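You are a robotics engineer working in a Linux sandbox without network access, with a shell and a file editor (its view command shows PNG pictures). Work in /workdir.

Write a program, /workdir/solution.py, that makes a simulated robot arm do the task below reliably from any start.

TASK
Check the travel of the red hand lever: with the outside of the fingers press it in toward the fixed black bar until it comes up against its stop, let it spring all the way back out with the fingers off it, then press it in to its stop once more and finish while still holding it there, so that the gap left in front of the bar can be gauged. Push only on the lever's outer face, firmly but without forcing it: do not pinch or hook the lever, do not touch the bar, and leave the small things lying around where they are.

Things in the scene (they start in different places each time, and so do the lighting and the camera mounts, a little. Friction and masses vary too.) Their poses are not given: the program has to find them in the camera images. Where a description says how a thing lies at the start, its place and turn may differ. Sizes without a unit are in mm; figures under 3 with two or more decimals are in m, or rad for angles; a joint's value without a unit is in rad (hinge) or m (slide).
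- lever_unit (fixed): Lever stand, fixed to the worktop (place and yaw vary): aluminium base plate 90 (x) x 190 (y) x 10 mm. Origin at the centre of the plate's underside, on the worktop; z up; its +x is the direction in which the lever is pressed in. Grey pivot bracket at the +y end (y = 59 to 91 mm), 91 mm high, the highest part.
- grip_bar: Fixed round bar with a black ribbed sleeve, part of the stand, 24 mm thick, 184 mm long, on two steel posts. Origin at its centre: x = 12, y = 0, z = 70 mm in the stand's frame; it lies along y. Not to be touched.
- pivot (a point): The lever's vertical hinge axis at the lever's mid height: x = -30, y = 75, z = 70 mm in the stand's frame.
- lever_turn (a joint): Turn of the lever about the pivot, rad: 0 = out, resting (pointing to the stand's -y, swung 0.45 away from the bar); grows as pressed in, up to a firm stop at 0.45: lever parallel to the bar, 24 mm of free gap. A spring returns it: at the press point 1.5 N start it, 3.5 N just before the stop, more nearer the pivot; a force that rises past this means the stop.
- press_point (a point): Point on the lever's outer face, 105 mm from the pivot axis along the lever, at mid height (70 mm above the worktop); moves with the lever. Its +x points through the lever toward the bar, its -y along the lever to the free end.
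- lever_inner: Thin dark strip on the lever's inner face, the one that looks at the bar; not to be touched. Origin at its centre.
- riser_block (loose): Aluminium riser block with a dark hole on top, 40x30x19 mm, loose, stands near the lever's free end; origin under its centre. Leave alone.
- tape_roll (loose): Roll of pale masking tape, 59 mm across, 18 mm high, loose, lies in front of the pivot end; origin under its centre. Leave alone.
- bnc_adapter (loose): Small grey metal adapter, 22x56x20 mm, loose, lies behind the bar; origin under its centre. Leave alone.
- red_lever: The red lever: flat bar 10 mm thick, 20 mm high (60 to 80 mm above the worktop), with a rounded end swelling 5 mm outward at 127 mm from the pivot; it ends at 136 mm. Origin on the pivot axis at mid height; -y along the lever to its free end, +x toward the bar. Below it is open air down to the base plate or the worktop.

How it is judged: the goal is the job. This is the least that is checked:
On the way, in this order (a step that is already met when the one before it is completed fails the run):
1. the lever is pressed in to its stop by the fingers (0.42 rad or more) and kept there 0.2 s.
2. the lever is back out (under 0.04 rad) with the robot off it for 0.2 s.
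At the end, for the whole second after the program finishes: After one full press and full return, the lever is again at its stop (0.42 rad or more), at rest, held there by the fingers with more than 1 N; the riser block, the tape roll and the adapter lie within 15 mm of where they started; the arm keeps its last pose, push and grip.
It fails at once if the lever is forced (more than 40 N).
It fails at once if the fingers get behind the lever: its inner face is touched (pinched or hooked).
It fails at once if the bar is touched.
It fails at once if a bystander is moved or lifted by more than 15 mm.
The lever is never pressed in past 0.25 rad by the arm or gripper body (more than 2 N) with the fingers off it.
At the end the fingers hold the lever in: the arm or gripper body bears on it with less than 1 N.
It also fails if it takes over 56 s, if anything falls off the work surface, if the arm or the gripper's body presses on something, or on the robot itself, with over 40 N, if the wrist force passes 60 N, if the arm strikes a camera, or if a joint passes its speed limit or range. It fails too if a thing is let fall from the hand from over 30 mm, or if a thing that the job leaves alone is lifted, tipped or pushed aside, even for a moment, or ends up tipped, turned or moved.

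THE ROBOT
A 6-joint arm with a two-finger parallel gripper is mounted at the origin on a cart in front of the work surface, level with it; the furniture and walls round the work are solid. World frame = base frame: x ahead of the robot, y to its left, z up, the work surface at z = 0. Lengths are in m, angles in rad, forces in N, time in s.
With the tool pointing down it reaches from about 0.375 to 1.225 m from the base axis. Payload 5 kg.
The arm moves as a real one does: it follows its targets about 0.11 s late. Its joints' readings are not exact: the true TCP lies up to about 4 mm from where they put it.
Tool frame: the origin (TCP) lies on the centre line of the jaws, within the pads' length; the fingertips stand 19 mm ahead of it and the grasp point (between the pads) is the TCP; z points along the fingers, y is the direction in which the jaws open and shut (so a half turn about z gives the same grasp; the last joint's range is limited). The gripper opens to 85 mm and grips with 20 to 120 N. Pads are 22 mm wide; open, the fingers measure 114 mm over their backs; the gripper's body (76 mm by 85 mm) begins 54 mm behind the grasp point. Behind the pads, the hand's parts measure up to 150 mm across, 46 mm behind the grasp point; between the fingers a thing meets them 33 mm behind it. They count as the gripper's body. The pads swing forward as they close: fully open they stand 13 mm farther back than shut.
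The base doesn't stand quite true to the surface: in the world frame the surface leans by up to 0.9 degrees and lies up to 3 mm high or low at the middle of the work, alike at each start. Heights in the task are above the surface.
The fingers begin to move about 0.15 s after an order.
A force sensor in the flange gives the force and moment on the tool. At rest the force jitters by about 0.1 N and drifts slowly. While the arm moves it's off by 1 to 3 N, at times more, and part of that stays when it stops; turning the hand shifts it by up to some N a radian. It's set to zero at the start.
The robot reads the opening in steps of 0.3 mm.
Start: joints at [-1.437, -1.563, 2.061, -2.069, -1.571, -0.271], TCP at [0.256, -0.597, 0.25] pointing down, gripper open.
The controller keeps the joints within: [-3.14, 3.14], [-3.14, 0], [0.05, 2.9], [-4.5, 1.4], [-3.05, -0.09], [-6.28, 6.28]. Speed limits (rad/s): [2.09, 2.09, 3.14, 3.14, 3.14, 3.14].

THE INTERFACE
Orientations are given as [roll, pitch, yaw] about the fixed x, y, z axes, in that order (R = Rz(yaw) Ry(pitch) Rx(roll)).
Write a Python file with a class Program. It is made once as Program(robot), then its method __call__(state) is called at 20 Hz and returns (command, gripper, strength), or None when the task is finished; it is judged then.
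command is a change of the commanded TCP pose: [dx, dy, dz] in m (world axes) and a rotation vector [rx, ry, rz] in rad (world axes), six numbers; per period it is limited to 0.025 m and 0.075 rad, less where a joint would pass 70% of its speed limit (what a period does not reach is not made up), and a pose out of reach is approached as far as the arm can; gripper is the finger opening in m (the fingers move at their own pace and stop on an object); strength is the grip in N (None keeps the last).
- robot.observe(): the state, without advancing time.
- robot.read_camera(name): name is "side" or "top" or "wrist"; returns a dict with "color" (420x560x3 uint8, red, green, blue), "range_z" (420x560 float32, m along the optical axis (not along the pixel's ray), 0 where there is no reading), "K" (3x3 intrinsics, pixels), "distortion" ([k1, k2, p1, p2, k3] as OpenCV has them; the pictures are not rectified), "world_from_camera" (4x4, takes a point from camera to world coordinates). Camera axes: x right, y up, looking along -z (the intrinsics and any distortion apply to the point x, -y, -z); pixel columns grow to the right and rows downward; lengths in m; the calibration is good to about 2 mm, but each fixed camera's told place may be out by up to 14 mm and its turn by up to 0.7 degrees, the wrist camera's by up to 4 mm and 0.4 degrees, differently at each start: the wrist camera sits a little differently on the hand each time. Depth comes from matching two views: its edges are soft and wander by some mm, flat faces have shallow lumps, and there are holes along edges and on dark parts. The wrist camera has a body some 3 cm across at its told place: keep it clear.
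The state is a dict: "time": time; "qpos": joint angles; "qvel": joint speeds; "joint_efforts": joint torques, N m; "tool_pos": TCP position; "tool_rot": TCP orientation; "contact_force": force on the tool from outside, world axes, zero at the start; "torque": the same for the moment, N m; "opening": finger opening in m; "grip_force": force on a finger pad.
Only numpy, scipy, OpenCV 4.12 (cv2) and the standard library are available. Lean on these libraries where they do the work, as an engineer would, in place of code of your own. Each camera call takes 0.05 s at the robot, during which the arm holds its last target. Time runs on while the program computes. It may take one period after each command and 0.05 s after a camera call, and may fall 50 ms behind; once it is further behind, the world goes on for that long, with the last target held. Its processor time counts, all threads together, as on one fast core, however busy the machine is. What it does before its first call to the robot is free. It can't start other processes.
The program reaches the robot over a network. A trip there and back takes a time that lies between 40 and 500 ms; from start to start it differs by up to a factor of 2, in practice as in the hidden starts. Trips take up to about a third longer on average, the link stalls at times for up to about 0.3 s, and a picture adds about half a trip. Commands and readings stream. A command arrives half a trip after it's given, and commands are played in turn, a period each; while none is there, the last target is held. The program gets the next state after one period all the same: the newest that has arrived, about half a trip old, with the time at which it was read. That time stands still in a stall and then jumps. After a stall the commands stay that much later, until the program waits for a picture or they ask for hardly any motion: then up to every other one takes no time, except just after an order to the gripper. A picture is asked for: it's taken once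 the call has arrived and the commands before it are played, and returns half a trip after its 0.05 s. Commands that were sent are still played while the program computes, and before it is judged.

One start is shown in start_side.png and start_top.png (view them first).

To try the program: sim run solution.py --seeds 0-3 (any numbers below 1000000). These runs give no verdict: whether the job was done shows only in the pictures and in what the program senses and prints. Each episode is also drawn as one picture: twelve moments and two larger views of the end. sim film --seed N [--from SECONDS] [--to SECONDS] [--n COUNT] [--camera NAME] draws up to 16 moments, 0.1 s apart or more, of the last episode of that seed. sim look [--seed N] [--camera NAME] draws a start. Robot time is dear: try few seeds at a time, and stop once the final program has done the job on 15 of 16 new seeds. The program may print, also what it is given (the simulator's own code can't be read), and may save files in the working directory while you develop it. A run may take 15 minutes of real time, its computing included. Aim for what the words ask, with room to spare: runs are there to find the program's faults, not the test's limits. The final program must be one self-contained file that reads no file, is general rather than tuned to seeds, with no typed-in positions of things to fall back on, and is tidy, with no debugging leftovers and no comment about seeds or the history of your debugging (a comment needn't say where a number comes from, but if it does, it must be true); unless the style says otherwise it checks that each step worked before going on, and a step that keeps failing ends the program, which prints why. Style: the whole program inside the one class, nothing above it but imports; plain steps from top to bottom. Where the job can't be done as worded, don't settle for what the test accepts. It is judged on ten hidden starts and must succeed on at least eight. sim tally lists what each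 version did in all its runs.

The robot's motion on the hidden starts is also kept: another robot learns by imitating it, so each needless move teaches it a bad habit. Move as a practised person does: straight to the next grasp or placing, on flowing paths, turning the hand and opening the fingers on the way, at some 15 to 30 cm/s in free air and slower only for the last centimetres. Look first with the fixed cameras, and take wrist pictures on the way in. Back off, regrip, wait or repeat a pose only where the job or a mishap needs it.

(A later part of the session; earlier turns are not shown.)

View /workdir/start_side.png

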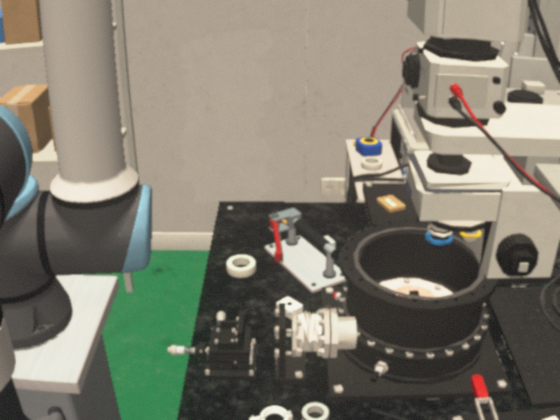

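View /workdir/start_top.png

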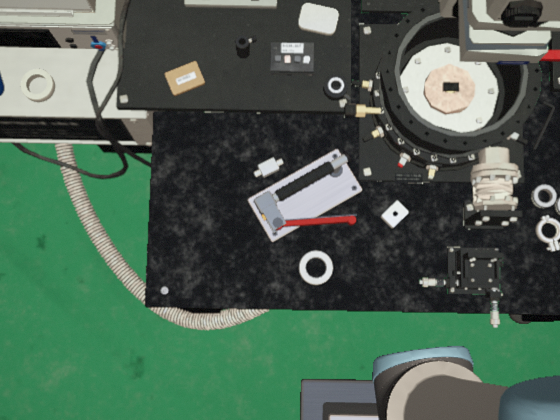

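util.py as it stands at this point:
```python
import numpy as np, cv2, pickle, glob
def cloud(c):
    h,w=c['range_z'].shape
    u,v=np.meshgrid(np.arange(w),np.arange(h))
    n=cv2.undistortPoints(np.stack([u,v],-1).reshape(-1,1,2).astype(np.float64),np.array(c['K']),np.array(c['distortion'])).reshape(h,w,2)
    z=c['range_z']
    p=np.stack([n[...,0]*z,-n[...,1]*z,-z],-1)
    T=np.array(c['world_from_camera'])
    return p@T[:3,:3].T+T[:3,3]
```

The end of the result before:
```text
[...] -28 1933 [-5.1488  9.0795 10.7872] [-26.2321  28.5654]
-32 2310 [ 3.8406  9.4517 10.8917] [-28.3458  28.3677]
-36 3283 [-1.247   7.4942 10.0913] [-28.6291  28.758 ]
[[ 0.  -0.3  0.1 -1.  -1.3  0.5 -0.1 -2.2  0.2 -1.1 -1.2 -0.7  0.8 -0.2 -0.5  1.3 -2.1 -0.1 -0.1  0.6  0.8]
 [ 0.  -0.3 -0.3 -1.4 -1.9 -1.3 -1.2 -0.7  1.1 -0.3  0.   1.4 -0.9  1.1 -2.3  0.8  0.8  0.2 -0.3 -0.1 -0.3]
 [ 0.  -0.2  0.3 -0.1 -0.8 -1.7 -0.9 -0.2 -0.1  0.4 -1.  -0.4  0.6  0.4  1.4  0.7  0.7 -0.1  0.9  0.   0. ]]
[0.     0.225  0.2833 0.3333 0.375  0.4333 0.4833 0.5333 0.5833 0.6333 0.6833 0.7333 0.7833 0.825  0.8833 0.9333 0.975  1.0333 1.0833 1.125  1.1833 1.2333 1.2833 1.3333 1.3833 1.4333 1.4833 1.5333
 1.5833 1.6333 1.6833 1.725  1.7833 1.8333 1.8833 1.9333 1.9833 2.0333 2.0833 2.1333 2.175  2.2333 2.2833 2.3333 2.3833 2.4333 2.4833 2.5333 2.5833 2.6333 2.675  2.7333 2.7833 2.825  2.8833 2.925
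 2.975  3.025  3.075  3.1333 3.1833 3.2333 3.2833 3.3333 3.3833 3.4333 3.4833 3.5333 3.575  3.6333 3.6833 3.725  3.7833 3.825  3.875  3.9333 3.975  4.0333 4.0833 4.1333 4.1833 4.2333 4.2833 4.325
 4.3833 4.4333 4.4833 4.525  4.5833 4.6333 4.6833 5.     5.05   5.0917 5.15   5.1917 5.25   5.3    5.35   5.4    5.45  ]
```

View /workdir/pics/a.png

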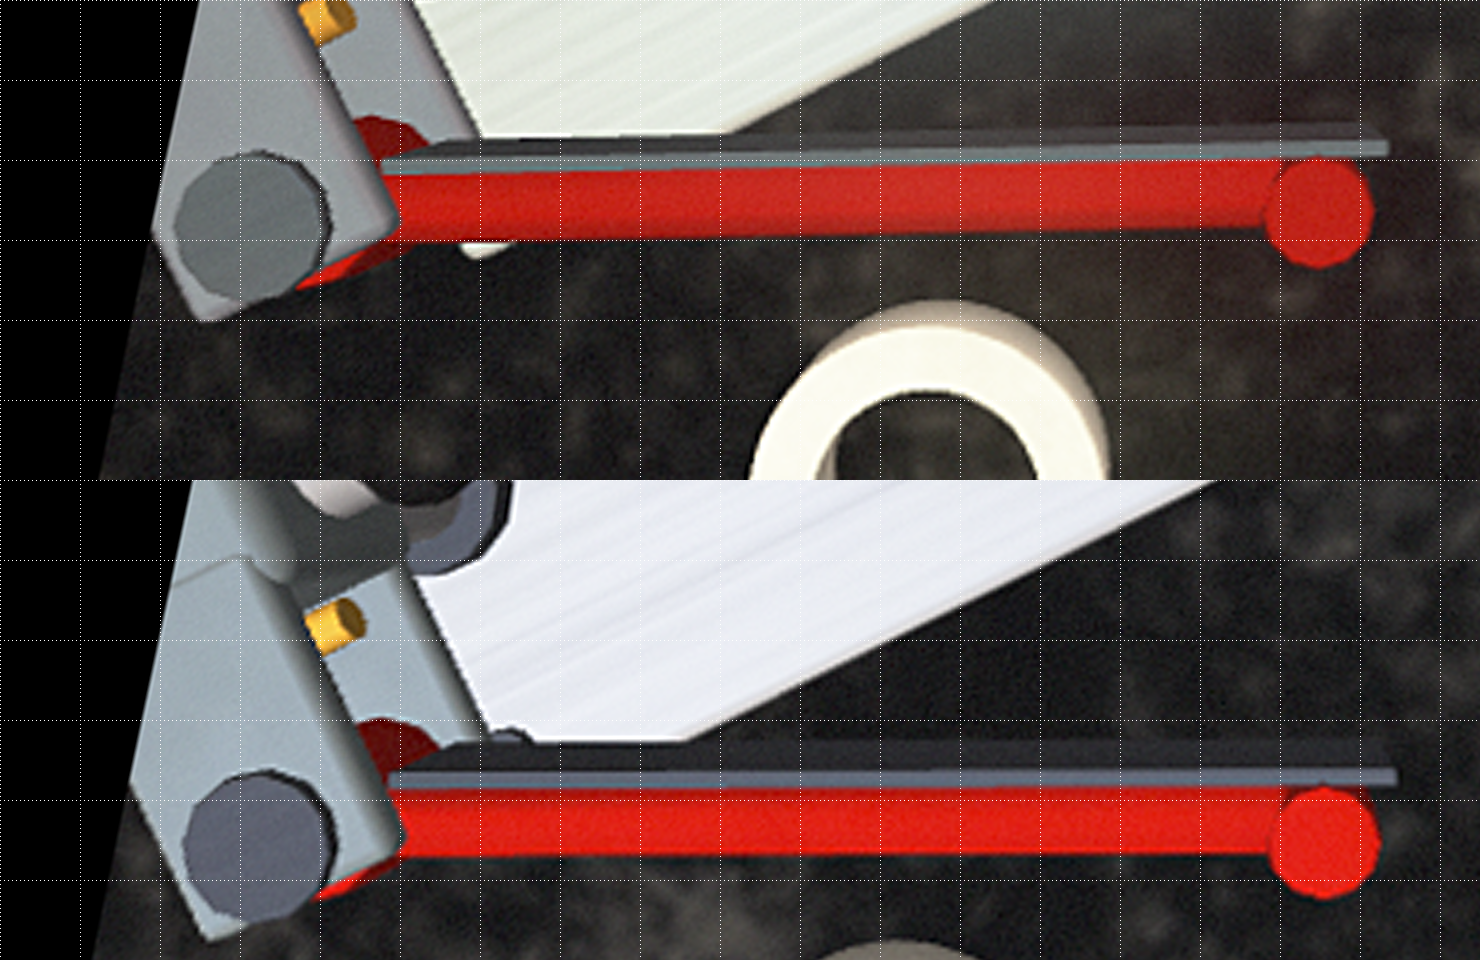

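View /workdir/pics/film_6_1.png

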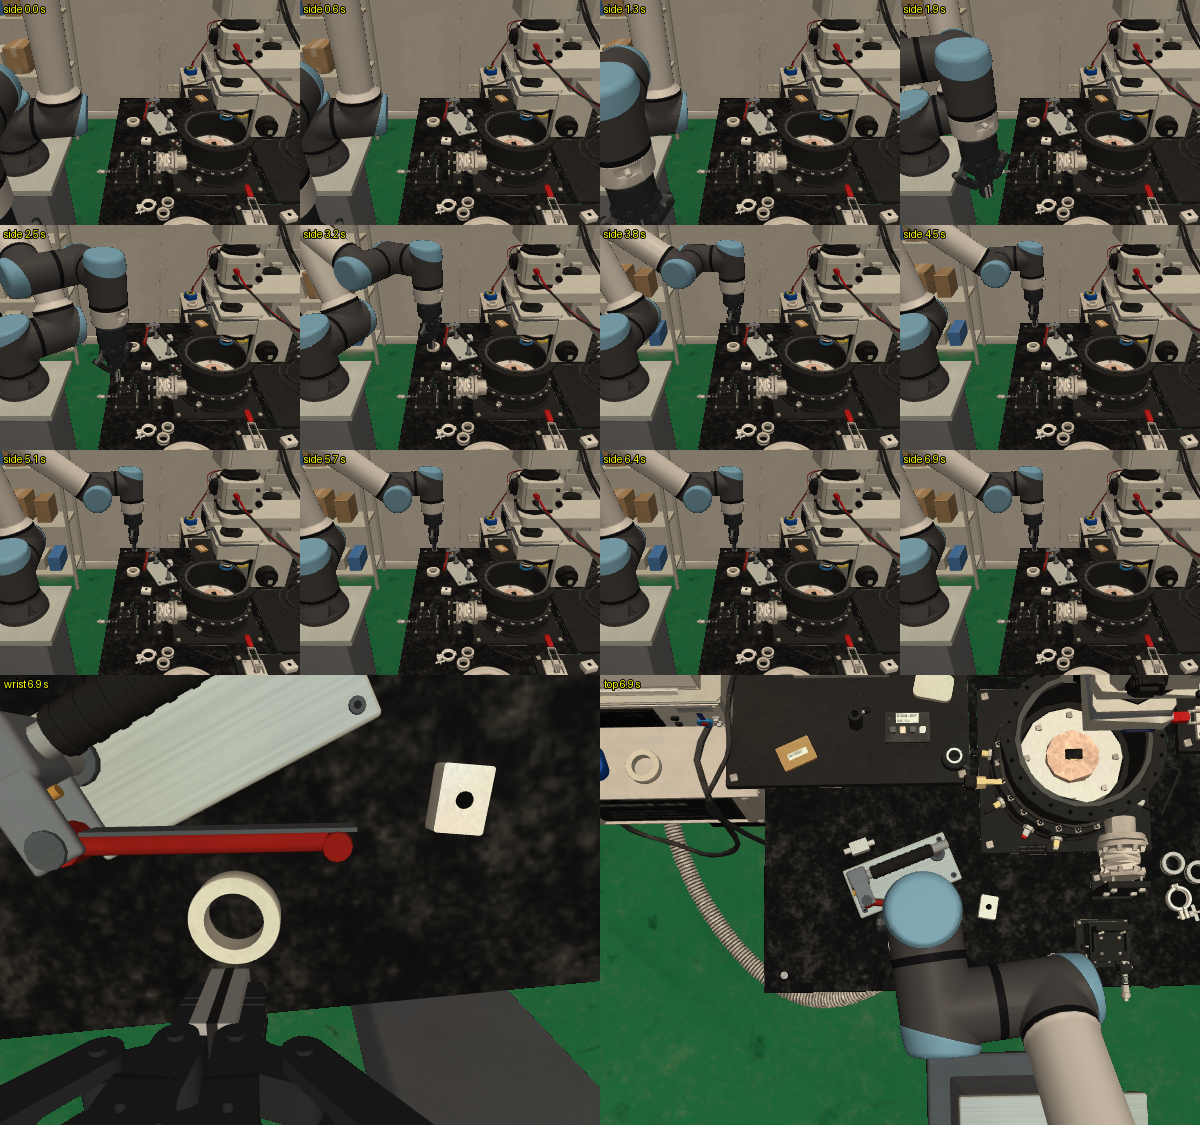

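```bash
cd /workdir; cat > solution.py <<'E'
import cv2
import numpy as np
from scipy.spatial.transform import Rotation


class Program:
    """Presses the red lever to its stop, lets it return, and presses and holds it.

    The hand points down with the fingers shut and pushes with their outside,
    turning with the lever about its pivot. A pose is [x, y, z, yaw]; the yaw of
    the lever is that of its +x, the direction in which it is pushed.
    """

    PERIOD = 0.05
    GRIP = 40.0

    # The lever, in its own frame.
    TRAVEL = 0.45           # from rest to the stop
    LEVER_TOP = 0.080       # above the worktop
    LEVER_TIP = 0.134       # pivot to the end of the red knob
    OUTER_FACE = 0.0045     # middle of the visible red top to the outer face
    PRESS_RADIUS = 0.103    # pivot to the fingers, clear of the knob

    # The hand.
    PAD_EDGE = 0.011        # TCP to the pushing face of the shut fingers
    PRESS_DEPTH = 0.004     # TCP below the lever's top
    LOOK_HEIGHT = 0.070     # TCP above the lever's top for the close picture
    TRANSIT_RADIUS = 0.46   # the way over bends round the robot's base

    # Hand positions, as turns about the pivot from just touching the resting lever.
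    LOOK_TURN = -0.18
    CLEAR_TURN = -0.07

    # Forces.
    STOP_FORCE = 7.5        # well past the spring's 3.5 N
    BUMP_FORCE = 15.0       # more than the spring and the sensor's error together

    class Failure(Exception):
        """A step did not work; the message says why."""

    def __init__(self, robot):
        self.robot = robot
        self.steps = self.job()

    def __call__(self, state):
        self.state = state
        try:
            return next(self.steps, None)
        except self.Failure as failure:
            print("Stopped:", failure)
            return None

    # ------------------------------------------------------------------ the job

    def job(self):
        self.target = np.append(self.state["tool_pos"], self.state["tool_rot"][2])
        self.force_zero = self.state["contact_force"]

        # 1. Find the lever from above.
        self.locate_from_above()

        # 2. Go over to it, shutting the fingers and turning the hand on the way.
        yield from self.follow(self.way_over(), speed=0.28)

        # 3. Measure the lever against the fingers with the wrist camera.
        self.locate_from_wrist()
        self.force_zero = self.robot.observe()["contact_force"]

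        # 4. Come down in front of the lever and press it to its stop.
        yield from self.follow(self.way_down(), speed=0.15)
        yield from self.wait(0.5)
        print(self.pivot, self.rest_yaw, self.top)
        self.force_zero = self.state["contact_force"]
        yield from self.follow(self.arc(self.CLEAR_TURN, 0.40), speed=0.07)
        turn = 0.40
        while self.push() < 9 and turn < 0.5:
            turn += 0.002 * self.PERIOD / self.PRESS_RADIUS
            yield self.command(self.pose(turn))
        yield from self.wait(1.0)
        print(turn, self.push(), self.lever_turn())
        yield from self.follow(self.arc(turn, self.CLEAR_TURN), speed=0.1, guard=False)
        yield from self.wait(0.5)
        print(self.push(), self.lever_turn())

    # ------------------------------------------------------------------- seeing

    def locate_from_above(self):
        """Take the red strip that has the bar beside it for the lever."""
        for _ in range(3):
            picture = self.robot.read_camera("top")
            scene = self.cloud(picture, picture["range_z"] > 0)
            raised = scene[np.abs(scene[:, 2] - self.LEVER_TOP) < 0.035, :2]
            for strip in self.red_strips(picture, self.LEVER_TOP):
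                axis = self.long_axis(strip)
                for outward in (axis, -axis):
                    pivot, yaw = self.fit_lever(strip, outward)
                    stand = (raised - pivot) @ self.axes(yaw + self.TRAVEL)
                    on_bar = (np.abs(stand[:, 0] - 0.042) < 0.012) & (stand[:, 1] < 0)
                    covered = np.histogram(stand[on_bar, 1], 12, (-0.15, -0.03))[0] > 3
                    if covered.mean() > 0.7:
                        self.pivot, self.rest_yaw, self.top = pivot, yaw, self.LEVER_TOP
                        return
        raise self.Failure("the top camera shows no red lever beside a bar")

    def locate_from_wrist(self):
        """Refine the lever's pose; the fingers in view give away the camera's offset."""
        for _ in range(3):
            picture = self.robot.read_camera("wrist")
            solid_red = cv2.erode(self.red_mask(picture), np.ones((5, 5), np.uint8)) > 0
            heights = self.cloud(picture, solid_red & (picture["range_z"] > 0))[:, 2]
            heights = heights[np.abs(heights - self.LEVER_TOP) < 0.015]
            if len(heights) < 200:
                continue
            top = np.median(heights)
            lever = self.lever_in(picture, top)
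            if lever is not None and abs(lever[1] - self.rest_yaw) < 0.15:
                self.pivot, self.rest_yaw, self.top = *lever, top
                return
        raise self.Failure("the wrist camera does not show the lever where it should be")

    def lever_turn(self):
        """How far the lever is pressed in, as the wrist camera sees it."""
        for _ in range(3):
            lever = self.lever_in(self.robot.read_camera("wrist"), self.top)
            if lever is not None:
                return lever[1] - self.rest_yaw
        raise self.Failure("the wrist camera has lost sight of the lever")

    def lever_in(self, picture, top):
        """Pivot and yaw of the red strip that hangs on the known pivot, or None."""
        for strip in self.red_strips(picture, top):
            axis = self.long_axis(strip)
            outward = axis * np.sign(axis @ (strip.mean(axis=0) - self.pivot))
            pivot, yaw = self.fit_lever(strip, outward)
            if np.linalg.norm(pivot - self.pivot) < 0.05:
                return pivot, self.rest_yaw + self.wrap(yaw - self.rest_yaw)
        return None

    def fit_lever(self, strip, outward):
        """Pivot and yaw from the straight part of the lever and the tip of its knob."""
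        for _ in range(2):
            along = strip @ outward
            from_tip = along.max() - along
            shaft = strip[(from_tip > 0.020) & (from_tip < 0.095)]
            axis = self.long_axis(shaft)
            outward = axis * np.sign(axis @ outward)
        middle = shaft.mean(axis=0)
        tip = np.percentile((strip - middle) @ outward, 99.9)
        return middle + (tip - self.LEVER_TIP) * outward, np.arctan2(outward[0], -outward[1])

    def red_strips(self, picture, height):
        """Red patches of the lever's size, as x, y points on the level plane at a height."""
        count, labels, stats, _ = cv2.connectedComponentsWithStats(self.red_mask(picture))
        eye = picture["world_from_camera"][:3, 3]
        for label in range(1, count):
            if stats[label, cv2.CC_STAT_AREA] < 100:
                continue
            rays = self.rays(picture, labels == label)
            strip = (eye + rays * (height - eye[2]) / rays[:, 2:])[:, :2]
            if 0.07 < np.ptp(strip @ self.long_axis(strip)) < 0.17:
                yield strip

    @staticmethod
    def red_mask(picture):
        red, green, blue = cv2.split(picture["color"].astype(np.float32))
        return (red > 1.6 * np.maximum(green, blue) + 15).astype(np.uint8)

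    @staticmethod
    def rays(picture, mask):
        """World directions of the masked pixels, scaled to unit depth."""
        rows, columns = np.nonzero(mask)
        if len(rows) == 0:
            return np.empty((0, 3))
        pixels = np.column_stack([columns, rows]).astype(float)[:, None]
        x, y = cv2.undistortPoints(pixels, picture["K"], picture["distortion"])[:, 0].T
        return np.column_stack([x, -y, -np.ones_like(x)]) @ picture["world_from_camera"][:3, :3].T

    def cloud(self, picture, mask):
        """World points of the masked pixels."""
        eye = picture["world_from_camera"][:3, 3]
        return eye + self.rays(picture, mask) * picture["range_z"][mask][:, None]

    @staticmethod
    def long_axis(points):
        return np.linalg.eigh(np.cov(points.T))[1][:, -1]

    @staticmethod
    def axes(yaw):
        """Columns: the x and y axes of a frame with this yaw."""
        return np.array([[np.cos(yaw), -np.sin(yaw)], [np.sin(yaw), np.cos(yaw)]])

    @staticmethod
    def wrap(angle):
        return (angle + np.pi) % (2 * np.pi) - np.pi

    # -------------------------------------------------------------------- paths

    def pose(self, turn, above=0.0):
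        """The hand pose that holds the lever at this turn; a negative turn is clear of it."""
        yaw = self.rest_yaw + max(turn, 0.0)
        offset = [-self.OUTER_FACE - self.PAD_EDGE, -self.PRESS_RADIUS]
        offset[0] += min(turn, 0.0) * self.PRESS_RADIUS
        x, y = self.pivot + self.axes(yaw) @ offset
        return np.array([x, y, self.top - self.PRESS_DEPTH + above, yaw])

    def arc(self, start, end):
        return np.array([self.pose(turn) for turn in np.linspace(start, end, 60)])

    def way_over(self):
        start, end = self.target, self.pose(self.LOOK_TURN, self.LOOK_HEIGHT)
        middle = (start + end) / 2
        middle[:2] *= max(1.0, self.TRANSIT_RADIUS / np.linalg.norm(middle[:2]))
        middle[2] = 0.9 * start[2] + 0.1 * end[2]
        return self.bezier(start, 2 * middle - (start + end) / 2, end)

    def way_down(self):
        end = self.pose(self.CLEAR_TURN)
        return self.bezier(self.target, (self.target + end) / 2, end)

    @staticmethod
    def bezier(start, corner, end):
        s = np.linspace(0, 1, 60)[:, None]
        return (1 - s) ** 2 * start + 2 * s * (1 - s) * corner + s ** 2 * end

    # ------------------------------------------------------------------- moving

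    def follow(self, path, speed, guard=True):
        along = np.append(0, np.cumsum(np.linalg.norm(np.diff(path[:, :3], axis=0), axis=1)))
        count = int(np.ceil((along[-1] / speed + 0.5) / self.PERIOD))
        t = (np.arange(count) + 0.5) * self.PERIOD
        ramp = np.minimum(np.minimum(t, t[::-1]) / 0.5, 1)
        done = np.cumsum(np.sin(ramp * np.pi / 2) ** 2)
        for s in done / done[-1] * along[-1]:
            if guard and np.linalg.norm(self.state["contact_force"] - self.force_zero) > self.BUMP_FORCE:
                raise self.Failure("bump")
            yield self.command(np.array([np.interp(s, along, column) for column in path.T]))

    def wait(self, seconds):
        until = self.state["time"] + seconds
        while self.state["time"] < until:
            yield self.command(self.target)

    def command(self, pose):
        change = pose - self.target
        self.target = pose
        return np.array([*change[:3], 0.0, 0.0, change[3]]), 0.0, self.GRIP

    def push(self):
        """Force with which the fingers push toward the bar."""
        force = self.state["contact_force"] - self.force_zero
        return -force[:2] @ self.axes(self.target[3])[:, 0]
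E
cat > wrap.txt <<'E'


import pickle, time as _t
_Base = Program
class _Rec:
    def __init__(s, r): s.r=r; s.pics=[]
    def observe(s): return s.r.observe()
    def read_camera(s, n):
        p=s.r.read_camera(n); s.pics.append((n,p,s.r.observe())); return p
class Program(_Base):
    def __init__(self, robot):
        super().__init__(_Rec(robot)); self.log=[]
    def __call__(self, s):
        out=super().__call__(s)
        self.log.append((s,self.target.copy(),np.array(self.force_zero)))
        if out is None:
            f='/workdir/data/r%d.pkl'%int(_t.time()*1000%1e9); print(f)
            pickle.dump(dict(log=self.log,pics=self.robot.pics,pivot=self.pivot,yaw=self.rest_yaw,top=self.top),open(f,'wb'))
        return out
E
cat > off.py <<'E'
from util import *
import solution,time
class Rb:
    def read_camera(s,n): return s.d[{'wrist':'w'}.get(n,n)]
for f in sorted(glob.glob('data/[gh]*')):
    r=Rb();r.d=pickle.load(open(f,'rb'));p=solution.Program(r)
    t=time.time();p.locate_from_above();print(f,p.pivot,p.rest_yaw,time.time()-t)
    if 'w' in r.d:
        t=time.time();p.locate_from_wrist();print('  ',p.pivot,p.rest_yaw,p.top,time.time()-t)
        r.d['w']=r.d['w2'];p.locate_from_wrist();print('  ',p.pivot,p.rest_yaw,p.top)
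E
python3 off.py
```

```text
data/g0_94587.pkl [0.51411804 0.33730807] -0.30422701879629344 0.1171875
data/g1_94711.pkl [0.53822554 0.36774268] -0.934927836425601 0.10161519050598145
data/g2_94740.pkl [0.48727133 0.31974618] -0.45173735434857987 0.08088946342468262
data/g3_94830.pkl [0.46506281 0.32502537] -0.0922442518930598 0.07202792167663574
data/h0_4659.pkl [0.46506281 0.32502537] -0.0922442518930598 0.09052538871765137
   [0.47321443 0.31247259] -0.08559397476967197 0.08109844119901793 0.017288923263549805
   [0.47321332 0.31250169] -0.08577465939216429 0.08103198856030885
data/h1_5394.pkl [0.53822554 0.36774268] -0.934927836425601 0.07662343978881836
   [0.52397279 0.36668073] -0.9447598375172214 0.07966160269468954 0.013131141662597656
   [0.52404377 0.3659777 ] -0.9514393011408698 0.07963380128519242
```

```bash
cd /workdir; cat > off2.py <<'E'
from util import *
import solution,time
np.set_printoptions(precision=1,suppress=True,linewidth=200)
class Rb:
    def read_camera(s,n): return s.d[{'wrist':'w2'}.get(n,n)]
ims=[]
for f in sorted(glob.glob('data/h*')):
    r=Rb();r.d=pickle.load(open(f,'rb'));p=solution.Program(r)
    p.locate_from_above();p.locate_from_wrist()
    for k in('w','w2'):
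        for s in p.red_strips(r.d[k],p.top):
            q=(s-p.pivot)@p.axes(p.rest_yaw)*1000
            ys=np.arange(-130,-20,8)
            print(k,np.array([q[abs(q[:,1]-y)<4,0].min() for y in ys]),'\n  ',np.array([q[abs(q[:,1]-y)<4,0].max() for y in ys]))
        c=r.d[k]['color'][150:250,:360,::-1].copy();m=p.red_mask(r.d[k])[150:250,:360]
        ims.append(np.hstack([c,np.dstack([m*255]*3)]))
cv2.imwrite('pics/a.png',cv2.resize(np.vstack(ims),None,fx=2.5,fy=2.5,interpolation=0))
E
python3 off2.py
```

View /workdir/pics/a.png

```text
w [-9.8 -9.3 -4.3 -4.5 -4.4 -4.2 -4.1 -4.4 -4.2 -4.1 -4.4 -4.2 -4.5 -4.4] 
   [4.5 4.2 4.3 4.1 4.3 4.3 4.1 4.3 4.3 4.1 4.3 4.3 4.1 4.3]
w2 [-9.5 -9.4 -4.4 -4.3 -4.1 -4.4 -4.3 -4.2 -4.4 -4.4 -4.2 -4.5 -4.4 -4.3] 
   [4.3 4.  4.2 4.3 4.  4.2 4.3 4.  4.1 4.3 4.3 4.1 4.3 4.4]
w [-9.7 -9.7 -4.  -4.  -4.5 -4.5 -4.5 -4.5 -4.5 -4.5 -4.5 -4.5 -4.5 -4.5] 
   [4.1 4.1 4.1 4.1 4.1 4.1 4.1 4.1 4.1 4.1 4.1 3.6 3.7 3.7]
w2 [-9.7 -9.7 -4.1 -4.1 -4.1 -4.1 -4.1 -4.1 -4.6 -4.5 -4.  -4.  -4.5 -4.5] 
   [4.5 4.  4.  4.  4.  4.  4.  4.  4.  4.  4.  4.  4.  4. ]
```

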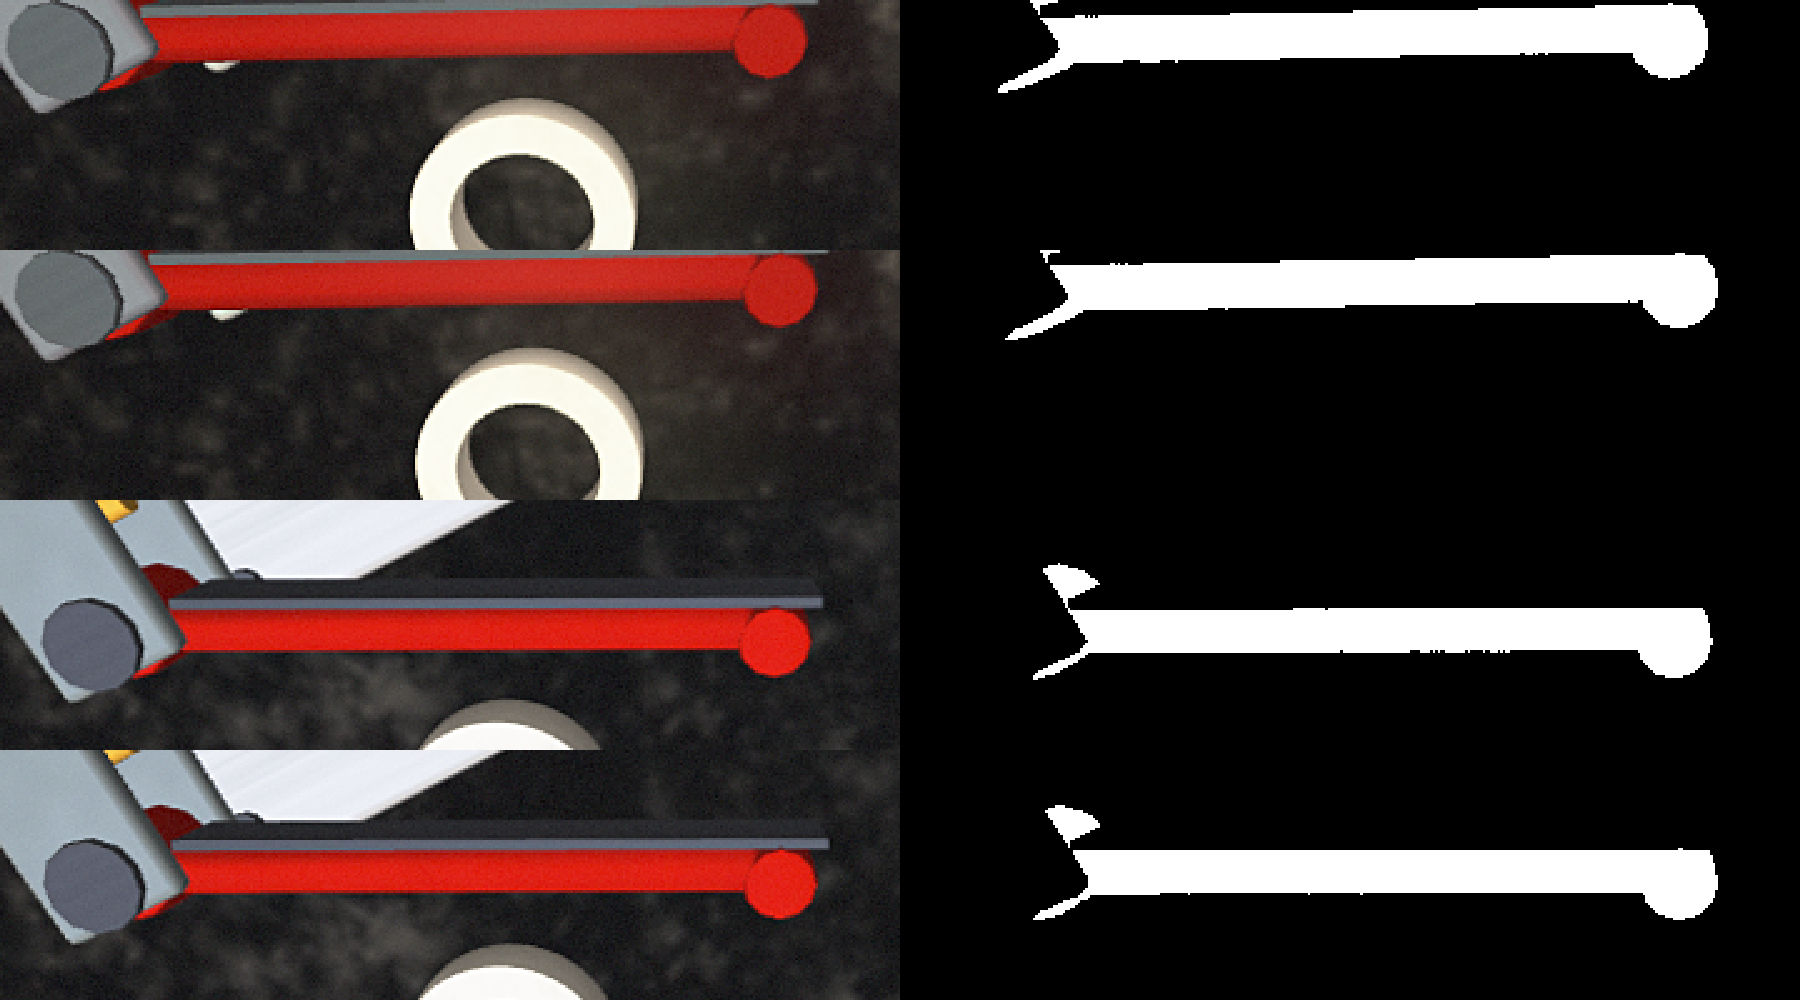

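```bash
cd /workdir; cat solution.py wrap.txt > dbg.py; sim run dbg.py --seeds 0-1
cat > an.py <<'E'
from util import *
import solution,sys
from scipy.spatial.transform import Rotation as R
np.set_printoptions(precision=2,suppress=True,linewidth=200)
for f in sys.argv[2:]:
    d=pickle.load(open(f,'rb'));p=solution.Program(None);p.pivot=d['pivot'];p.rest_yaw=d['yaw'];p.top=d['top']
    def turn(x):
        q=(x[:2]-p.pivot)@p.axes(p.rest_yaw)
        return np.arctan2(q[0],-q[1])+np.arctan2(p.OUTER_FACE+p.PAD_EDGE,p.PRESS_RADIUS)
    print(f)
    for s,t,z in d['log'][::int(sys.argv[1])]:
        if s['time']<4:continue
        F=s['contact_force']-z
        print('%.2f cmd %.2f act %.2f z %.1f'%(s['time'],turn(t)*103,turn(s['tool_pos'])*103,s['tool_pos'][2]*1e3),F[:2]@p.axes(t[3]),'%.1f'%F[2],s['opening'],s['grip_force'])
E
python3 an.py 2 $(ls -t data/r*|head -2)
```

```text
seed 0: ran (15.07 s)
  peaks (forces smoothed over 0.04 s; joint_speed as a share of its limit): {'wrist_N': 10.31, 'joint_speed': 0.31}
  printed:
    [0.47695477 0.32146611] -0.4392390204660006 0.08266254585526248
    0.4728155339805817 12.405800104795528 0.4605532082413797
    -0.6826875846386632 0.0014197148580512575
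    /workdir/data/r216991096.pkl
seed 1: ran (14.14 s, 0.05 s of it while the program computed)
  peaks (forces smoothed over 0.04 s; joint_speed as a share of its limit): {'wrist_N': 14.13, 'joint_speed': 0.31}
  printed:
    [0.47331491 0.31234231] -0.08670397958051808 0.08105230175629625
    0.4592233009708731 12.575677509449553 0.46478635717820804
    -0.33774098568248057 0.006500332326770497
    /workdir/data/r216990511.pkl
seed 0 drawn, picture: /workdir/pics/film_8_0.png
seed 1 drawn, picture: /workdir/pics/film_8_1.png
2 run
data/r216991096.pkl
4.22 cmd -10.09 act -10.15 z 146.0 [0.22 0.05] 0.0 0.0 0.0
4.33 cmd -9.83 act -10.15 z 146.0 [-0.04  0.15] 0.0 0.0 0.0
4.42 cmd -9.36 act -10.10 z 145.7 [-0.21  0.22] 0.2 0.0 0.0
4.53 cmd -8.72 act -9.91 z 143.0 [-0.2   0.88] 0.2 0.0 0.0
4.63 cmd -8.04 act -9.57 z 136.8 [0.05 0.93] 0.8 0.0 0.0
4.72 cmd -7.48 act -9.13 z 127.3 [0.09 0.55] 0.8 0.0 0.0
4.83 cmd -7.13 act -8.42 z 112.8 [-0.05  0.16] -0.1 0.0 0.0
4.92 cmd -6.99 act -7.95 z 100.5 [-0.09  0.51] 0.4 0.0 0.0
5.03 cmd -6.97 act -7.45 z 90.0 [0.04 0.3 ] -0.5 0.0 0.0
5.12 cmd -6.97 act -7.25 z 83.2 [-0.97 -0.12] -0.5 0.0 0.0
5.22 cmd -6.97 act -7.09 z 79.6 [0.08 0.04] 0.0 0.0 0.0
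5.33 cmd -6.97 act -7.01 z 78.7 [-0.27  0.08] 0.4 0.0 0.0
5.43 cmd -6.97 act -6.98 z 78.7 [-0.41  0.47] 0.1 0.0 0.0
5.53 cmd -6.97 act -6.97 z 78.7 [-0.25  0.12] -0.0 0.0 0.0
5.62 cmd -6.95 act -6.96 z 78.7 [0. 0.] 0.0 0.0 0.0
5.73 cmd -6.28 act -6.96 z 78.7 [ 0.31 -0.24] 0.4 0.0 0.0
5.83 cmd -3.95 act -6.96 z 78.7 [ 0.24 -0.33] -0.2 0.0 0.0
5.92 cmd 0.49 act -6.84 z 78.7 [ 0.35 -0.06] 0.1 0.0 0.0
6.03 cmd 6.70 act -5.80 z 78.6 [-0.03 -0.04] -0.2 0.0 0.0
6.13 cmd 13.58 act -3.13 z 78.6 [-0.84 -0.42] -0.6 0.0 0.0
6.22 cmd 20.49 act 1.05 z 78.7 [-2.47 -1.4 ] -0.1 0.0 0.8916778484754317
6.32 cmd 27.37 act 6.45 z 78.6 [-3.87 -2.27] 1.1 0.0 0.9823623704687634
6.42 cmd 33.58 act 13.68 z 78.5 [-5.11 -2.62] -0.9 0.0 1.165508555022825
6.53 cmd 38.09 act 21.08 z 78.5 [-6.07 -4.57] 0.2 0.0 1.3490833432297222
6.62 cmd 40.49 act 27.22 z 78.4 [-6.35 -4.47] 0.0 0.0 1.4949558947409969
6.72 cmd 41.18 act 33.15 z 78.4 [-5.25 -5.35] -0.0 0.0 1.6132090692553902
6.82 cmd 41.30 act 37.16 z 78.4 [-6.03 -5.93] -1.2 0.0 1.6862126659907517
6.93 cmd 41.50 act 39.91 z 78.4 [-6.51 -5.77] -0.2 0.0 1.7215743394990568
7.03 cmd 41.70 act 40.62 z 78.4 [-6.69 -6.2 ] -0.9 0.0 1.7284494996420108
7.12 cmd 41.90 act 40.89 z 78.4 [-7.21 -6.41] -0.5 0.0 1.7352879608006333
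7.22 cmd 42.10 act 41.09 z 78.4 [-7.02 -6.04] -0.6 0.0 1.7408357718159095
7.33 cmd 42.30 act 41.30 z 78.4 [-6.53 -6.07] -0.6 0.0 1.746832269600418
7.43 cmd 42.50 act 41.51 z 78.4 [-6.87 -6.33] -0.7 0.0 1.7524348335973627
7.53 cmd 42.70 act 41.69 z 78.4 [-6.76 -6.33] -0.9 0.0 1.7570421975869976
7.63 cmd 42.90 act 41.91 z 78.4 [-6.79 -6.46] -0.7 0.0 1.7634938004630385
7.73 cmd 43.10 act 42.12 z 78.4 [-6.73 -6.05] -0.7 0.0 1.7694337162538432
7.83 cmd 43.30 act 42.31 z 78.4 [-6.97 -6.31] -0.5 0.0 1.7743656978746003
7.93 cmd 43.50 act 42.51 z 78.4 [-6.52 -6.1 ] -0.9 0.0 1.7789990779601794
8.03 cmd 43.70 act 42.68 z 78.3 [-6.79 -6.62] -0.9 0.0 1.781330294234067
8.12 cmd 43.90 act 42.89 z 78.4 [-7.02 -6.3 ] -0.8 0.0 1.7868846796409343
8.23 cmd 44.10 act 43.10 z 78.3 [-6.83 -6.4 ] -0.4 0.0 1.7924687457707478
8.33 cmd 44.30 act 43.31 z 78.4 [-6.88 -7.24] -0.7 0.0 1.7987096727301832
8.43 cmd 44.50 act 43.50 z 78.4 [-7.49 -6.99] -0.5 0.0 1.802373646369233
8.53 cmd 44.70 act 43.68 z 78.3 [-7.55 -6.57] -0.7 0.0 1.8068327756918734
8.63 cmd 44.90 act 43.89 z 78.3 [-7.13 -7.05] -1.2 0.0 1.8122025095181016
8.73 cmd 45.10 act 44.09 z 78.3 [-6.9  -6.76] -0.5 0.0 1.8188253274456656
8.82 cmd 45.30 act 44.29 z 78.3 [-7.4  -6.76] -1.0 0.0 1.8236412261467194
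8.93 cmd 45.50 act 44.50 z 78.3 [-7.92 -6.83] -0.8 0.0 1.8287357472763688
9.03 cmd 45.70 act 44.68 z 78.3 [-7.53 -7.12] -0.5 0.0 1.834397163529502
9.12 cmd 45.90 act 44.86 z 78.3 [-7.74 -7.39] -0.9 0.0 1.8378392361591978
9.23 cmd 46.10 act 45.10 z 78.3 [-7.81 -7.1 ] -0.8 0.0 1.84478173376192
9.33 cmd 46.30 act 45.28 z 78.3 [-7.41 -6.83] -0.8 0.0 1.8464352751834667
9.43 cmd 46.50 act 45.49 z 78.3 [-7.38 -7.18] -0.6 0.0 1.8525601779947465
9.53 cmd 46.70 act 45.69 z 78.3 [-7.18 -7.28] -1.2 0.0 1.8572716623020824
9.62 cmd 46.90 act 45.86 z 78.3 [-7.27 -7.  ] -0.4 0.0 1.8630829237372382
9.73 cmd 47.10 act 46.05 z 78.3 [-7.75 -7.18] -1.0 0.0 1.8666266527543485
9.82 cmd 47.30 act 46.22 z 78.3 [-7.38 -7.55] -1.0 0.0 1.8709326574753504
9.93 cmd 47.50 act 46.43 z 78.3 [-8.07 -7.23] -0.9 0.0 1.8774635311638121
10.02 cmd 47.70 act 46.59 z 78.3 [-8.26 -7.47] -0.7 0.0 1.881919198858668
10.12 cmd 47.90 act 46.82 z 78.3 [-7.71 -7.04] -1.0 0.0 1.8890049643596285
10.23 cmd 48.10 act 47.03 z 78.3 [-7.9  -7.35] -0.7 0.0 1.8936450603359845
10.33 cmd 48.30 act 47.24 z 78.3 [-7.5  -7.45] -1.0 0.0 1.9004050957482832
10.43 cmd 48.50 act 47.43 z 78.3 [-7.65 -7.72] -0.8 0.0 1.9050062876885931
10.53 cmd 48.70 act 47.60 z 78.3 [-8.41 -7.61] -0.6 0.0 2.1858206528850133
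10.62 cmd 48.70 act 47.74 z 78.3 [-9.76 -7.77] 0.9 0.0 2.836883138458557
10.73 cmd 48.70 act 47.88 z 78.3 [-11.15  -8.1 ] 1.5 0.0 3.553166267661254
10.83 cmd 48.70 act 47.98 z 78.2 [-12.34  -8.19] 3.0 0.0 4.091378837069897
10.93 cmd 48.70 act 48.00 z 78.2 [-12.28  -8.25] 3.1 0.0 4.210814166531236
11.03 cmd 48.70 act 48.00 z 78.2 [-12.65  -7.84] 3.4 0.0 4.223848401252326
11.12 cmd 48.70 act 48.00 z 78.2 [-12.36  -8.16] 3.2 0.0 4.223454304710685
11.22 cmd 48.70 act 48.01 z 78.2 [-12.22  -8.14] 3.5 0.0 4.222742773204118
11.33 cmd 48.70 act 48.01 z 78.2 [-12.55  -8.06] 3.3 0.0 4.2221993875455155
11.43 cmd 48.70 act 48.00 z 78.2 [-12.42  -7.54] 3.4 0.0 4.222150562086426
11.53 cmd 48.70 act 48.00 z 78.2 [-12.49  -8.23] 3.3 0.0 4.2216852749606915
11.92 cmd 48.42 act 48.00 z 78.2 [-12.37  -8.24] 3.3 0.0 4.222149422644179
12.02 cmd 46.47 act 48.01 z 78.2 [-12.14  -8.22] 3.1 0.0 4.222623664900311
12.12 cmd 41.81 act 47.95 z 78.2 [-11.    -8.65] 2.8 0.0 3.940028671509026
12.22 cmd 34.46 act 47.42 z 78.3 [-6.38 -7.59] -0.5 0.0 1.7801597830930405
12.32 cmd 25.44 act 45.12 z 78.4 [-4.6  -6.91] -1.8 0.0 1.6818265744223027
12.41 cmd 16.13 act 40.64 z 78.4 [-4.83 -6.37] -1.7 0.0 1.5421789679385256
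12.52 cmd 7.11 act 32.67 z 78.4 [-3.44 -4.86] -1.9 0.0 1.3337081518329796
12.62 cmd -0.24 act 23.89 z 78.4 [-2.85 -4.66] 0.2 0.0 1.116482982361049
12.71 cmd -4.80 act 15.52 z 78.5 [-1.59 -4.7 ] 0.1 0.0 0.9160871650601621
12.81 cmd -6.70 act 6.91 z 78.6 [-1.92 -1.17] 0.4 0.0 0.711126314890862
12.90 cmd -6.97 act 0.43 z 78.6 [-1.18  0.29] -0.2 -0.0 0.5151964478500304
13.02 cmd -6.97 act -4.67 z 78.7 [ 1.22 -0.48] -0.8 0.0 0.0
13.11 cmd -6.97 act -6.38 z 78.7 [0.5  0.24] -0.7 0.0 0.0
13.21 cmd -6.97 act -6.87 z 78.7 [ 0.82 -0.19] -0.4 0.0 0.0
13.31 cmd -6.97 act -6.96 z 78.7 [ 0.82 -0.1 ] -0.5 0.0 0.0
13.41 cmd -6.97 act -6.95 z 78.7 [ 0.79 -0.61] -0.6 0.0 0.0
data/r216990511.pkl
4.11 cmd -30.47 act -30.98 z 146.0 [0.71 0.15] -0.0 0.0 0.0
4.22 cmd -28.75 act -30.99 z 146.0 [ 0.02 -0.38] 0.2 0.0 0.0
4.32 cmd -25.52 act -30.70 z 145.4 [ 0.25 -0.06] 0.5 0.0 0.0
4.42 cmd -21.12 act -29.65 z 142.6 [ 0.21 -0.08] 1.3 0.0 0.0
4.52 cmd -16.33 act -27.27 z 136.2 [0.62 0.67] 1.5 0.0 0.0
4.62 cmd -12.07 act -23.58 z 125.9 [0.44 0.36] 1.2 0.0 0.0
4.72 cmd -9.04 act -19.10 z 113.1 [ 0.65 -0.12] 0.5 0.0 0.0
4.82 cmd -7.44 act -14.66 z 100.1 [0.18 0.52] -0.3 0.0 0.0
4.92 cmd -6.98 act -11.03 z 89.1 [-0.    0.39] -0.8 0.0 0.0
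5.02 cmd -6.97 act -8.65 z 81.7 [ 0.08 -0.29] 0.5 0.0 0.0
5.12 cmd -6.97 act -7.47 z 78.2 [0.41 0.32] 0.3 0.0 0.0
5.22 cmd -6.97 act -7.10 z 77.2 [0.11 0.7 ] 0.7 0.0 0.0
5.32 cmd -6.97 act -7.00 z 77.1 [0.21 0.51] 1.1 0.0 0.0
5.42 cmd -6.97 act -6.97 z 77.1 [0.35 0.71] 0.6 0.0 0.0
5.52 cmd -6.95 act -6.97 z 77.0 [0. 0.] 0.0 0.0 0.0
5.62 cmd -6.28 act -6.97 z 77.0 [-0.18  0.31] -0.2 0.0 0.0
5.72 cmd -3.95 act -6.96 z 77.0 [-0.23  0.44] -0.3 0.0 0.0
5.82 cmd 0.49 act -6.68 z 77.0 [-0.46  0.25] -0.6 0.0 0.0
5.92 cmd 6.70 act -5.33 z 77.0 [-1.11  0.15] -0.9 0.0 0.0
6.02 cmd 13.58 act -2.16 z 77.0 [-0.82  0.83] -1.1 0.0 0.0
6.12 cmd 20.49 act 2.84 z 77.0 [-2.57  0.6 ] 0.0 0.0 0.9128373055136763
6.22 cmd 27.37 act 9.16 z 76.9 [-3.12  0.62] 0.6 0.0 1.1194221714686137
6.31 cmd 33.58 act 15.34 z 76.9 [-3.19 -0.5 ] -1.2 0.0 1.290261832473334
6.42 cmd 38.09 act 22.75 z 76.9 [-3.41  0.44] -0.5 0.0 1.4886578283039853
6.52 cmd 40.49 act 29.32 z 76.8 [-4.27 -0.13] -1.3 0.0 1.650214059627615
6.62 cmd 41.18 act 34.81 z 76.9 [-3.97  1.56] -1.3 0.0 1.7606648415676318
6.72 cmd 41.30 act 38.47 z 76.8 [-5.   1.5] -0.2 0.0 1.8067407797207125
6.82 cmd 41.50 act 40.24 z 76.8 [-3.88  2.8 ] -1.1 0.0 1.8245994948665611
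6.91 cmd 41.70 act 40.75 z 76.8 [-4.36  2.63] -0.2 0.0 1.829763024870772
7.02 cmd 41.90 act 41.01 z 76.8 [-3.78  2.46] -0.0 0.0 1.8368028971599415
7.12 cmd 42.10 act 41.21 z 76.8 [-4.48  2.87] -0.1 0.0 1.8435118257184513
7.22 cmd 42.30 act 41.42 z 76.8 [-3.96  2.9 ] -0.2 0.0 1.8481024919310585
7.32 cmd 42.50 act 41.61 z 76.8 [-4.47  2.17] 0.1 0.0 1.853498350828886
7.42 cmd 42.70 act 41.81 z 76.8 [-4.75  2.32] -0.4 0.0 1.8600238309591077
7.52 cmd 42.90 act 42.01 z 76.8 [-4.76  2.56] 0.0 0.0 1.864292782265693
7.62 cmd 43.10 act 42.21 z 76.8 [-4.71  2.92] -0.6 0.0 1.8694297285401262
7.72 cmd 43.30 act 42.40 z 76.8 [-4.26  2.48] 0.2 0.0 1.8761169811477885
7.82 cmd 43.50 act 42.60 z 76.8 [-4.51  2.5 ] 0.4 0.0 1.8831548985326663
7.92 cmd 43.70 act 42.81 z 76.8 [-4.72  2.41] -0.1 0.0 1.8868461350211874
8.02 cmd 43.90 act 43.00 z 76.8 [-4.32  2.45] 0.3 0.0 1.8928516682353802
8.12 cmd 44.10 act 43.20 z 76.8 [-4.53  2.44] 0.3 0.0 1.8969878240022808
8.21 cmd 44.30 act 43.38 z 76.8 [-4.46  2.76] -0.4 0.0 1.9023597316117957
8.32 cmd 44.50 act 43.60 z 76.8 [-4.77  2.49] -0.2 0.0 1.9092438707593828
8.42 cmd 44.70 act 43.80 z 76.8 [-4.35  2.45] 0.2 0.0 1.9147269407403655
8.52 cmd 44.90 act 44.00 z 76.8 [-4.87  2.74] 0.2 0.0 1.9199910431052558
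8.62 cmd 45.10 act 44.20 z 76.8 [-4.65  2.76] -0.2 0.0 1.9242682043113746
8.72 cmd 45.30 act 44.40 z 76.8 [-4.67  2.75] -0.4 0.0 1.9313271113787778
8.82 cmd 45.50 act 44.59 z 76.8 [-4.87  2.42] 0.1 0.0 1.9346644970937632
8.92 cmd 45.70 act 44.79 z 76.8 [-4.94  3.07] -0.3 0.0 1.9405523457680829
9.02 cmd 45.90 act 44.99 z 76.8 [-4.56  2.7 ] -0.5 0.0 1.9454929826315492
9.12 cmd 46.10 act 45.20 z 76.8 [-4.58  2.56] -0.1 0.0 1.9521886730217375
9.22 cmd 46.30 act 45.39 z 76.8 [-4.36  2.62] 0.0 0.0 1.9567082528374158
9.32 cmd 46.50 act 45.60 z 76.8 [-4.63  3.06] -0.4 0.0 1.9615293445531279
9.42 cmd 46.70 act 45.78 z 76.8 [-4.61  3.01] -0.1 0.0 1.9664231082424521
9.51 cmd 46.90 act 45.94 z 76.8 [-5.9   2.63] 0.6 0.0 2.5584216584684327
9.61 cmd 47.10 act 46.08 z 76.8 [-7.23  2.87] 2.1 0.0 3.2992837170604616
9.72 cmd 47.30 act 46.21 z 76.7 [-8.45  2.4 ] 3.4 0.0 4.102738536894321
9.82 cmd 47.30 act 46.35 z 76.7 [-10.19   2.57] 4.8 0.0 4.850244149565697
9.92 cmd 47.30 act 46.48 z 76.7 [-12.17   2.33] 5.8 0.0 5.594602525234222
10.02 cmd 47.30 act 46.53 z 76.7 [-12.53   2.72] 6.2 0.0 5.928171873092651
10.12 cmd 47.30 act 46.54 z 76.7 [-12.78   2.34] 6.2 0.0 5.974172204732895
10.22 cmd 47.30 act 46.55 z 76.7 [-12.4    2.42] 6.2 0.0 5.977815091609955
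10.32 cmd 47.30 act 46.54 z 76.7 [-12.71   2.27] 6.7 0.0 5.976708456873894
10.42 cmd 47.30 act 46.54 z 76.7 [-12.37   2.69] 6.5 0.0 5.9759654849767685
10.52 cmd 47.30 act 46.54 z 76.7 [-12.76   2.22] 6.9 0.0 5.975382998585701
10.62 cmd 47.30 act 46.54 z 76.7 [-12.34   2.63] 6.7 0.0 5.975345894694328
10.72 cmd 47.30 act 46.54 z 76.7 [-12.93   2.48] 6.5 0.0 5.9745823591947556
11.03 cmd 47.02 act 46.55 z 76.7 [-12.34   2.42] 6.6 0.0 5.976062715053558
11.12 cmd 45.12 act 46.55 z 76.7 [-12.51   2.09] 6.6 0.0 5.968445912003517
11.22 cmd 40.59 act 46.46 z 76.7 [-11.81   1.57] 5.7 0.0 5.450591817498207
11.32 cmd 33.42 act 45.74 z 76.8 [-3.69  2.05] -0.3 0.0 1.844888398773037
11.43 cmd 24.62 act 42.88 z 76.8 [-2.95  0.97] -2.0 0.0 1.7478089360520244
11.53 cmd 15.55 act 37.31 z 76.8 [-2.7  -0.95] -2.4 0.0 1.582445406820625
11.62 cmd 6.75 act 30.33 z 76.8 [-3.92 -1.3 ] -2.0 0.0 1.389985676505603
11.72 cmd -0.41 act 20.89 z 76.9 [-2.27 -2.29] -0.8 0.0 1.122395102865994
11.82 cmd -4.86 act 12.02 z 76.9 [-1.18 -0.4 ] -0.4 0.0 0.8885617763735354
11.93 cmd -6.70 act 3.99 z 76.9 [-0.92 -0.47] 0.5 0.0 0.6833628794993274
12.03 cmd -6.97 act -1.92 z 77.0 [ 1.01 -0.5 ] -0.9 0.0 0.0
12.12 cmd -6.97 act -5.37 z 77.0 [ 0.69 -0.12] -1.3 0.0 0.0
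12.22 cmd -6.97 act -6.67 z 77.0 [ 0.24 -0.04] -0.4 0.0 0.0
12.32 cmd -6.97 act -6.93 z 77.1 [0.58 0.1 ] -0.9 0.0 0.0
12.43 cmd -6.97 act -6.96 z 77.1 [ 0.32 -0.09] -0.7 0.0 0.0
12.53 cmd -6.97 act -6.97 z 77.1 [ 0.41 -0.25] -0.8 0.0 0.0
```

```bash
cd /workdir; cat > off3.py <<'E'
from util import *
import solution,sys
from scipy.spatial.transform import Rotation as R
np.set_printoptions(precision=2,suppress=True,linewidth=200)
ims=[]
for f in sorted(glob.glob('data/r*')):
    d=pickle.load(open(f,'rb'));row=[]
    for n,c,s in d['pics'][1:]:
        Rt=R.from_euler('xyz',s['tool_rot']).as_matrix()
        Q=(cloud(c)[c['range_z']>0]-s['tool_pos'])@Rt*1000
        q=Q[(abs(Q[:,2]+6)<8)&(abs(Q[:,1])<22)&(abs(Q[:,0]-8)<10)]
        x=np.percentile(q[:,0],[50,75,85,95]);face=q[q[:,0]>x[2]-1.5]
        print(f,'cam',(c['world_from_camera'][:3,3]-s['tool_pos'])@Rt*1000,len(q),x,'face',np.median(face[:,0]).round(2),'y',np.median(face[:,1]).round(2),np.percentile(q[:,1],[5,95]).mean().round(2))
        row.append(c['color'][...,::-1])
    ims.append(np.hstack(row))
cv2.imwrite('pics/a.png',np.vstack(ims))
E
python3 off3.py
```

View /workdir/pics/a.png

```text
data/r216990511.pkl cam [  82.27   24.5  -123.84] 2027 [ 9.78 10.81 11.01 11.3 ] face 10.8 y -0.68 -0.21
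data/r216990511.pkl cam [  82.     22.57 -123.35] 4227 [11.69 15.57 16.65 17.54] face 16.71 y -0.04 1.01
data/r216990511.pkl cam [  82.     22.57 -123.36] 2143 [ 9.91 10.59 10.8  11.31] face 10.56 y -1.85 -1.79
data/r216991096.pkl cam [  82.97   24.21 -123.84] 1972 [10.42 11.19 11.38 11.67] face 11.15 y 3.31 3.64
data/r216991096.pkl cam [  82.     22.56 -123.35] 4195 [12.22 15.64 16.64 17.58] face 16.66 y 0.88 1.3
data/r216991096.pkl cam [  82.     22.56 -123.35] 2034 [ 9.56 10.26 10.49 10.95] face 10.22 y 1.72 2.11
```

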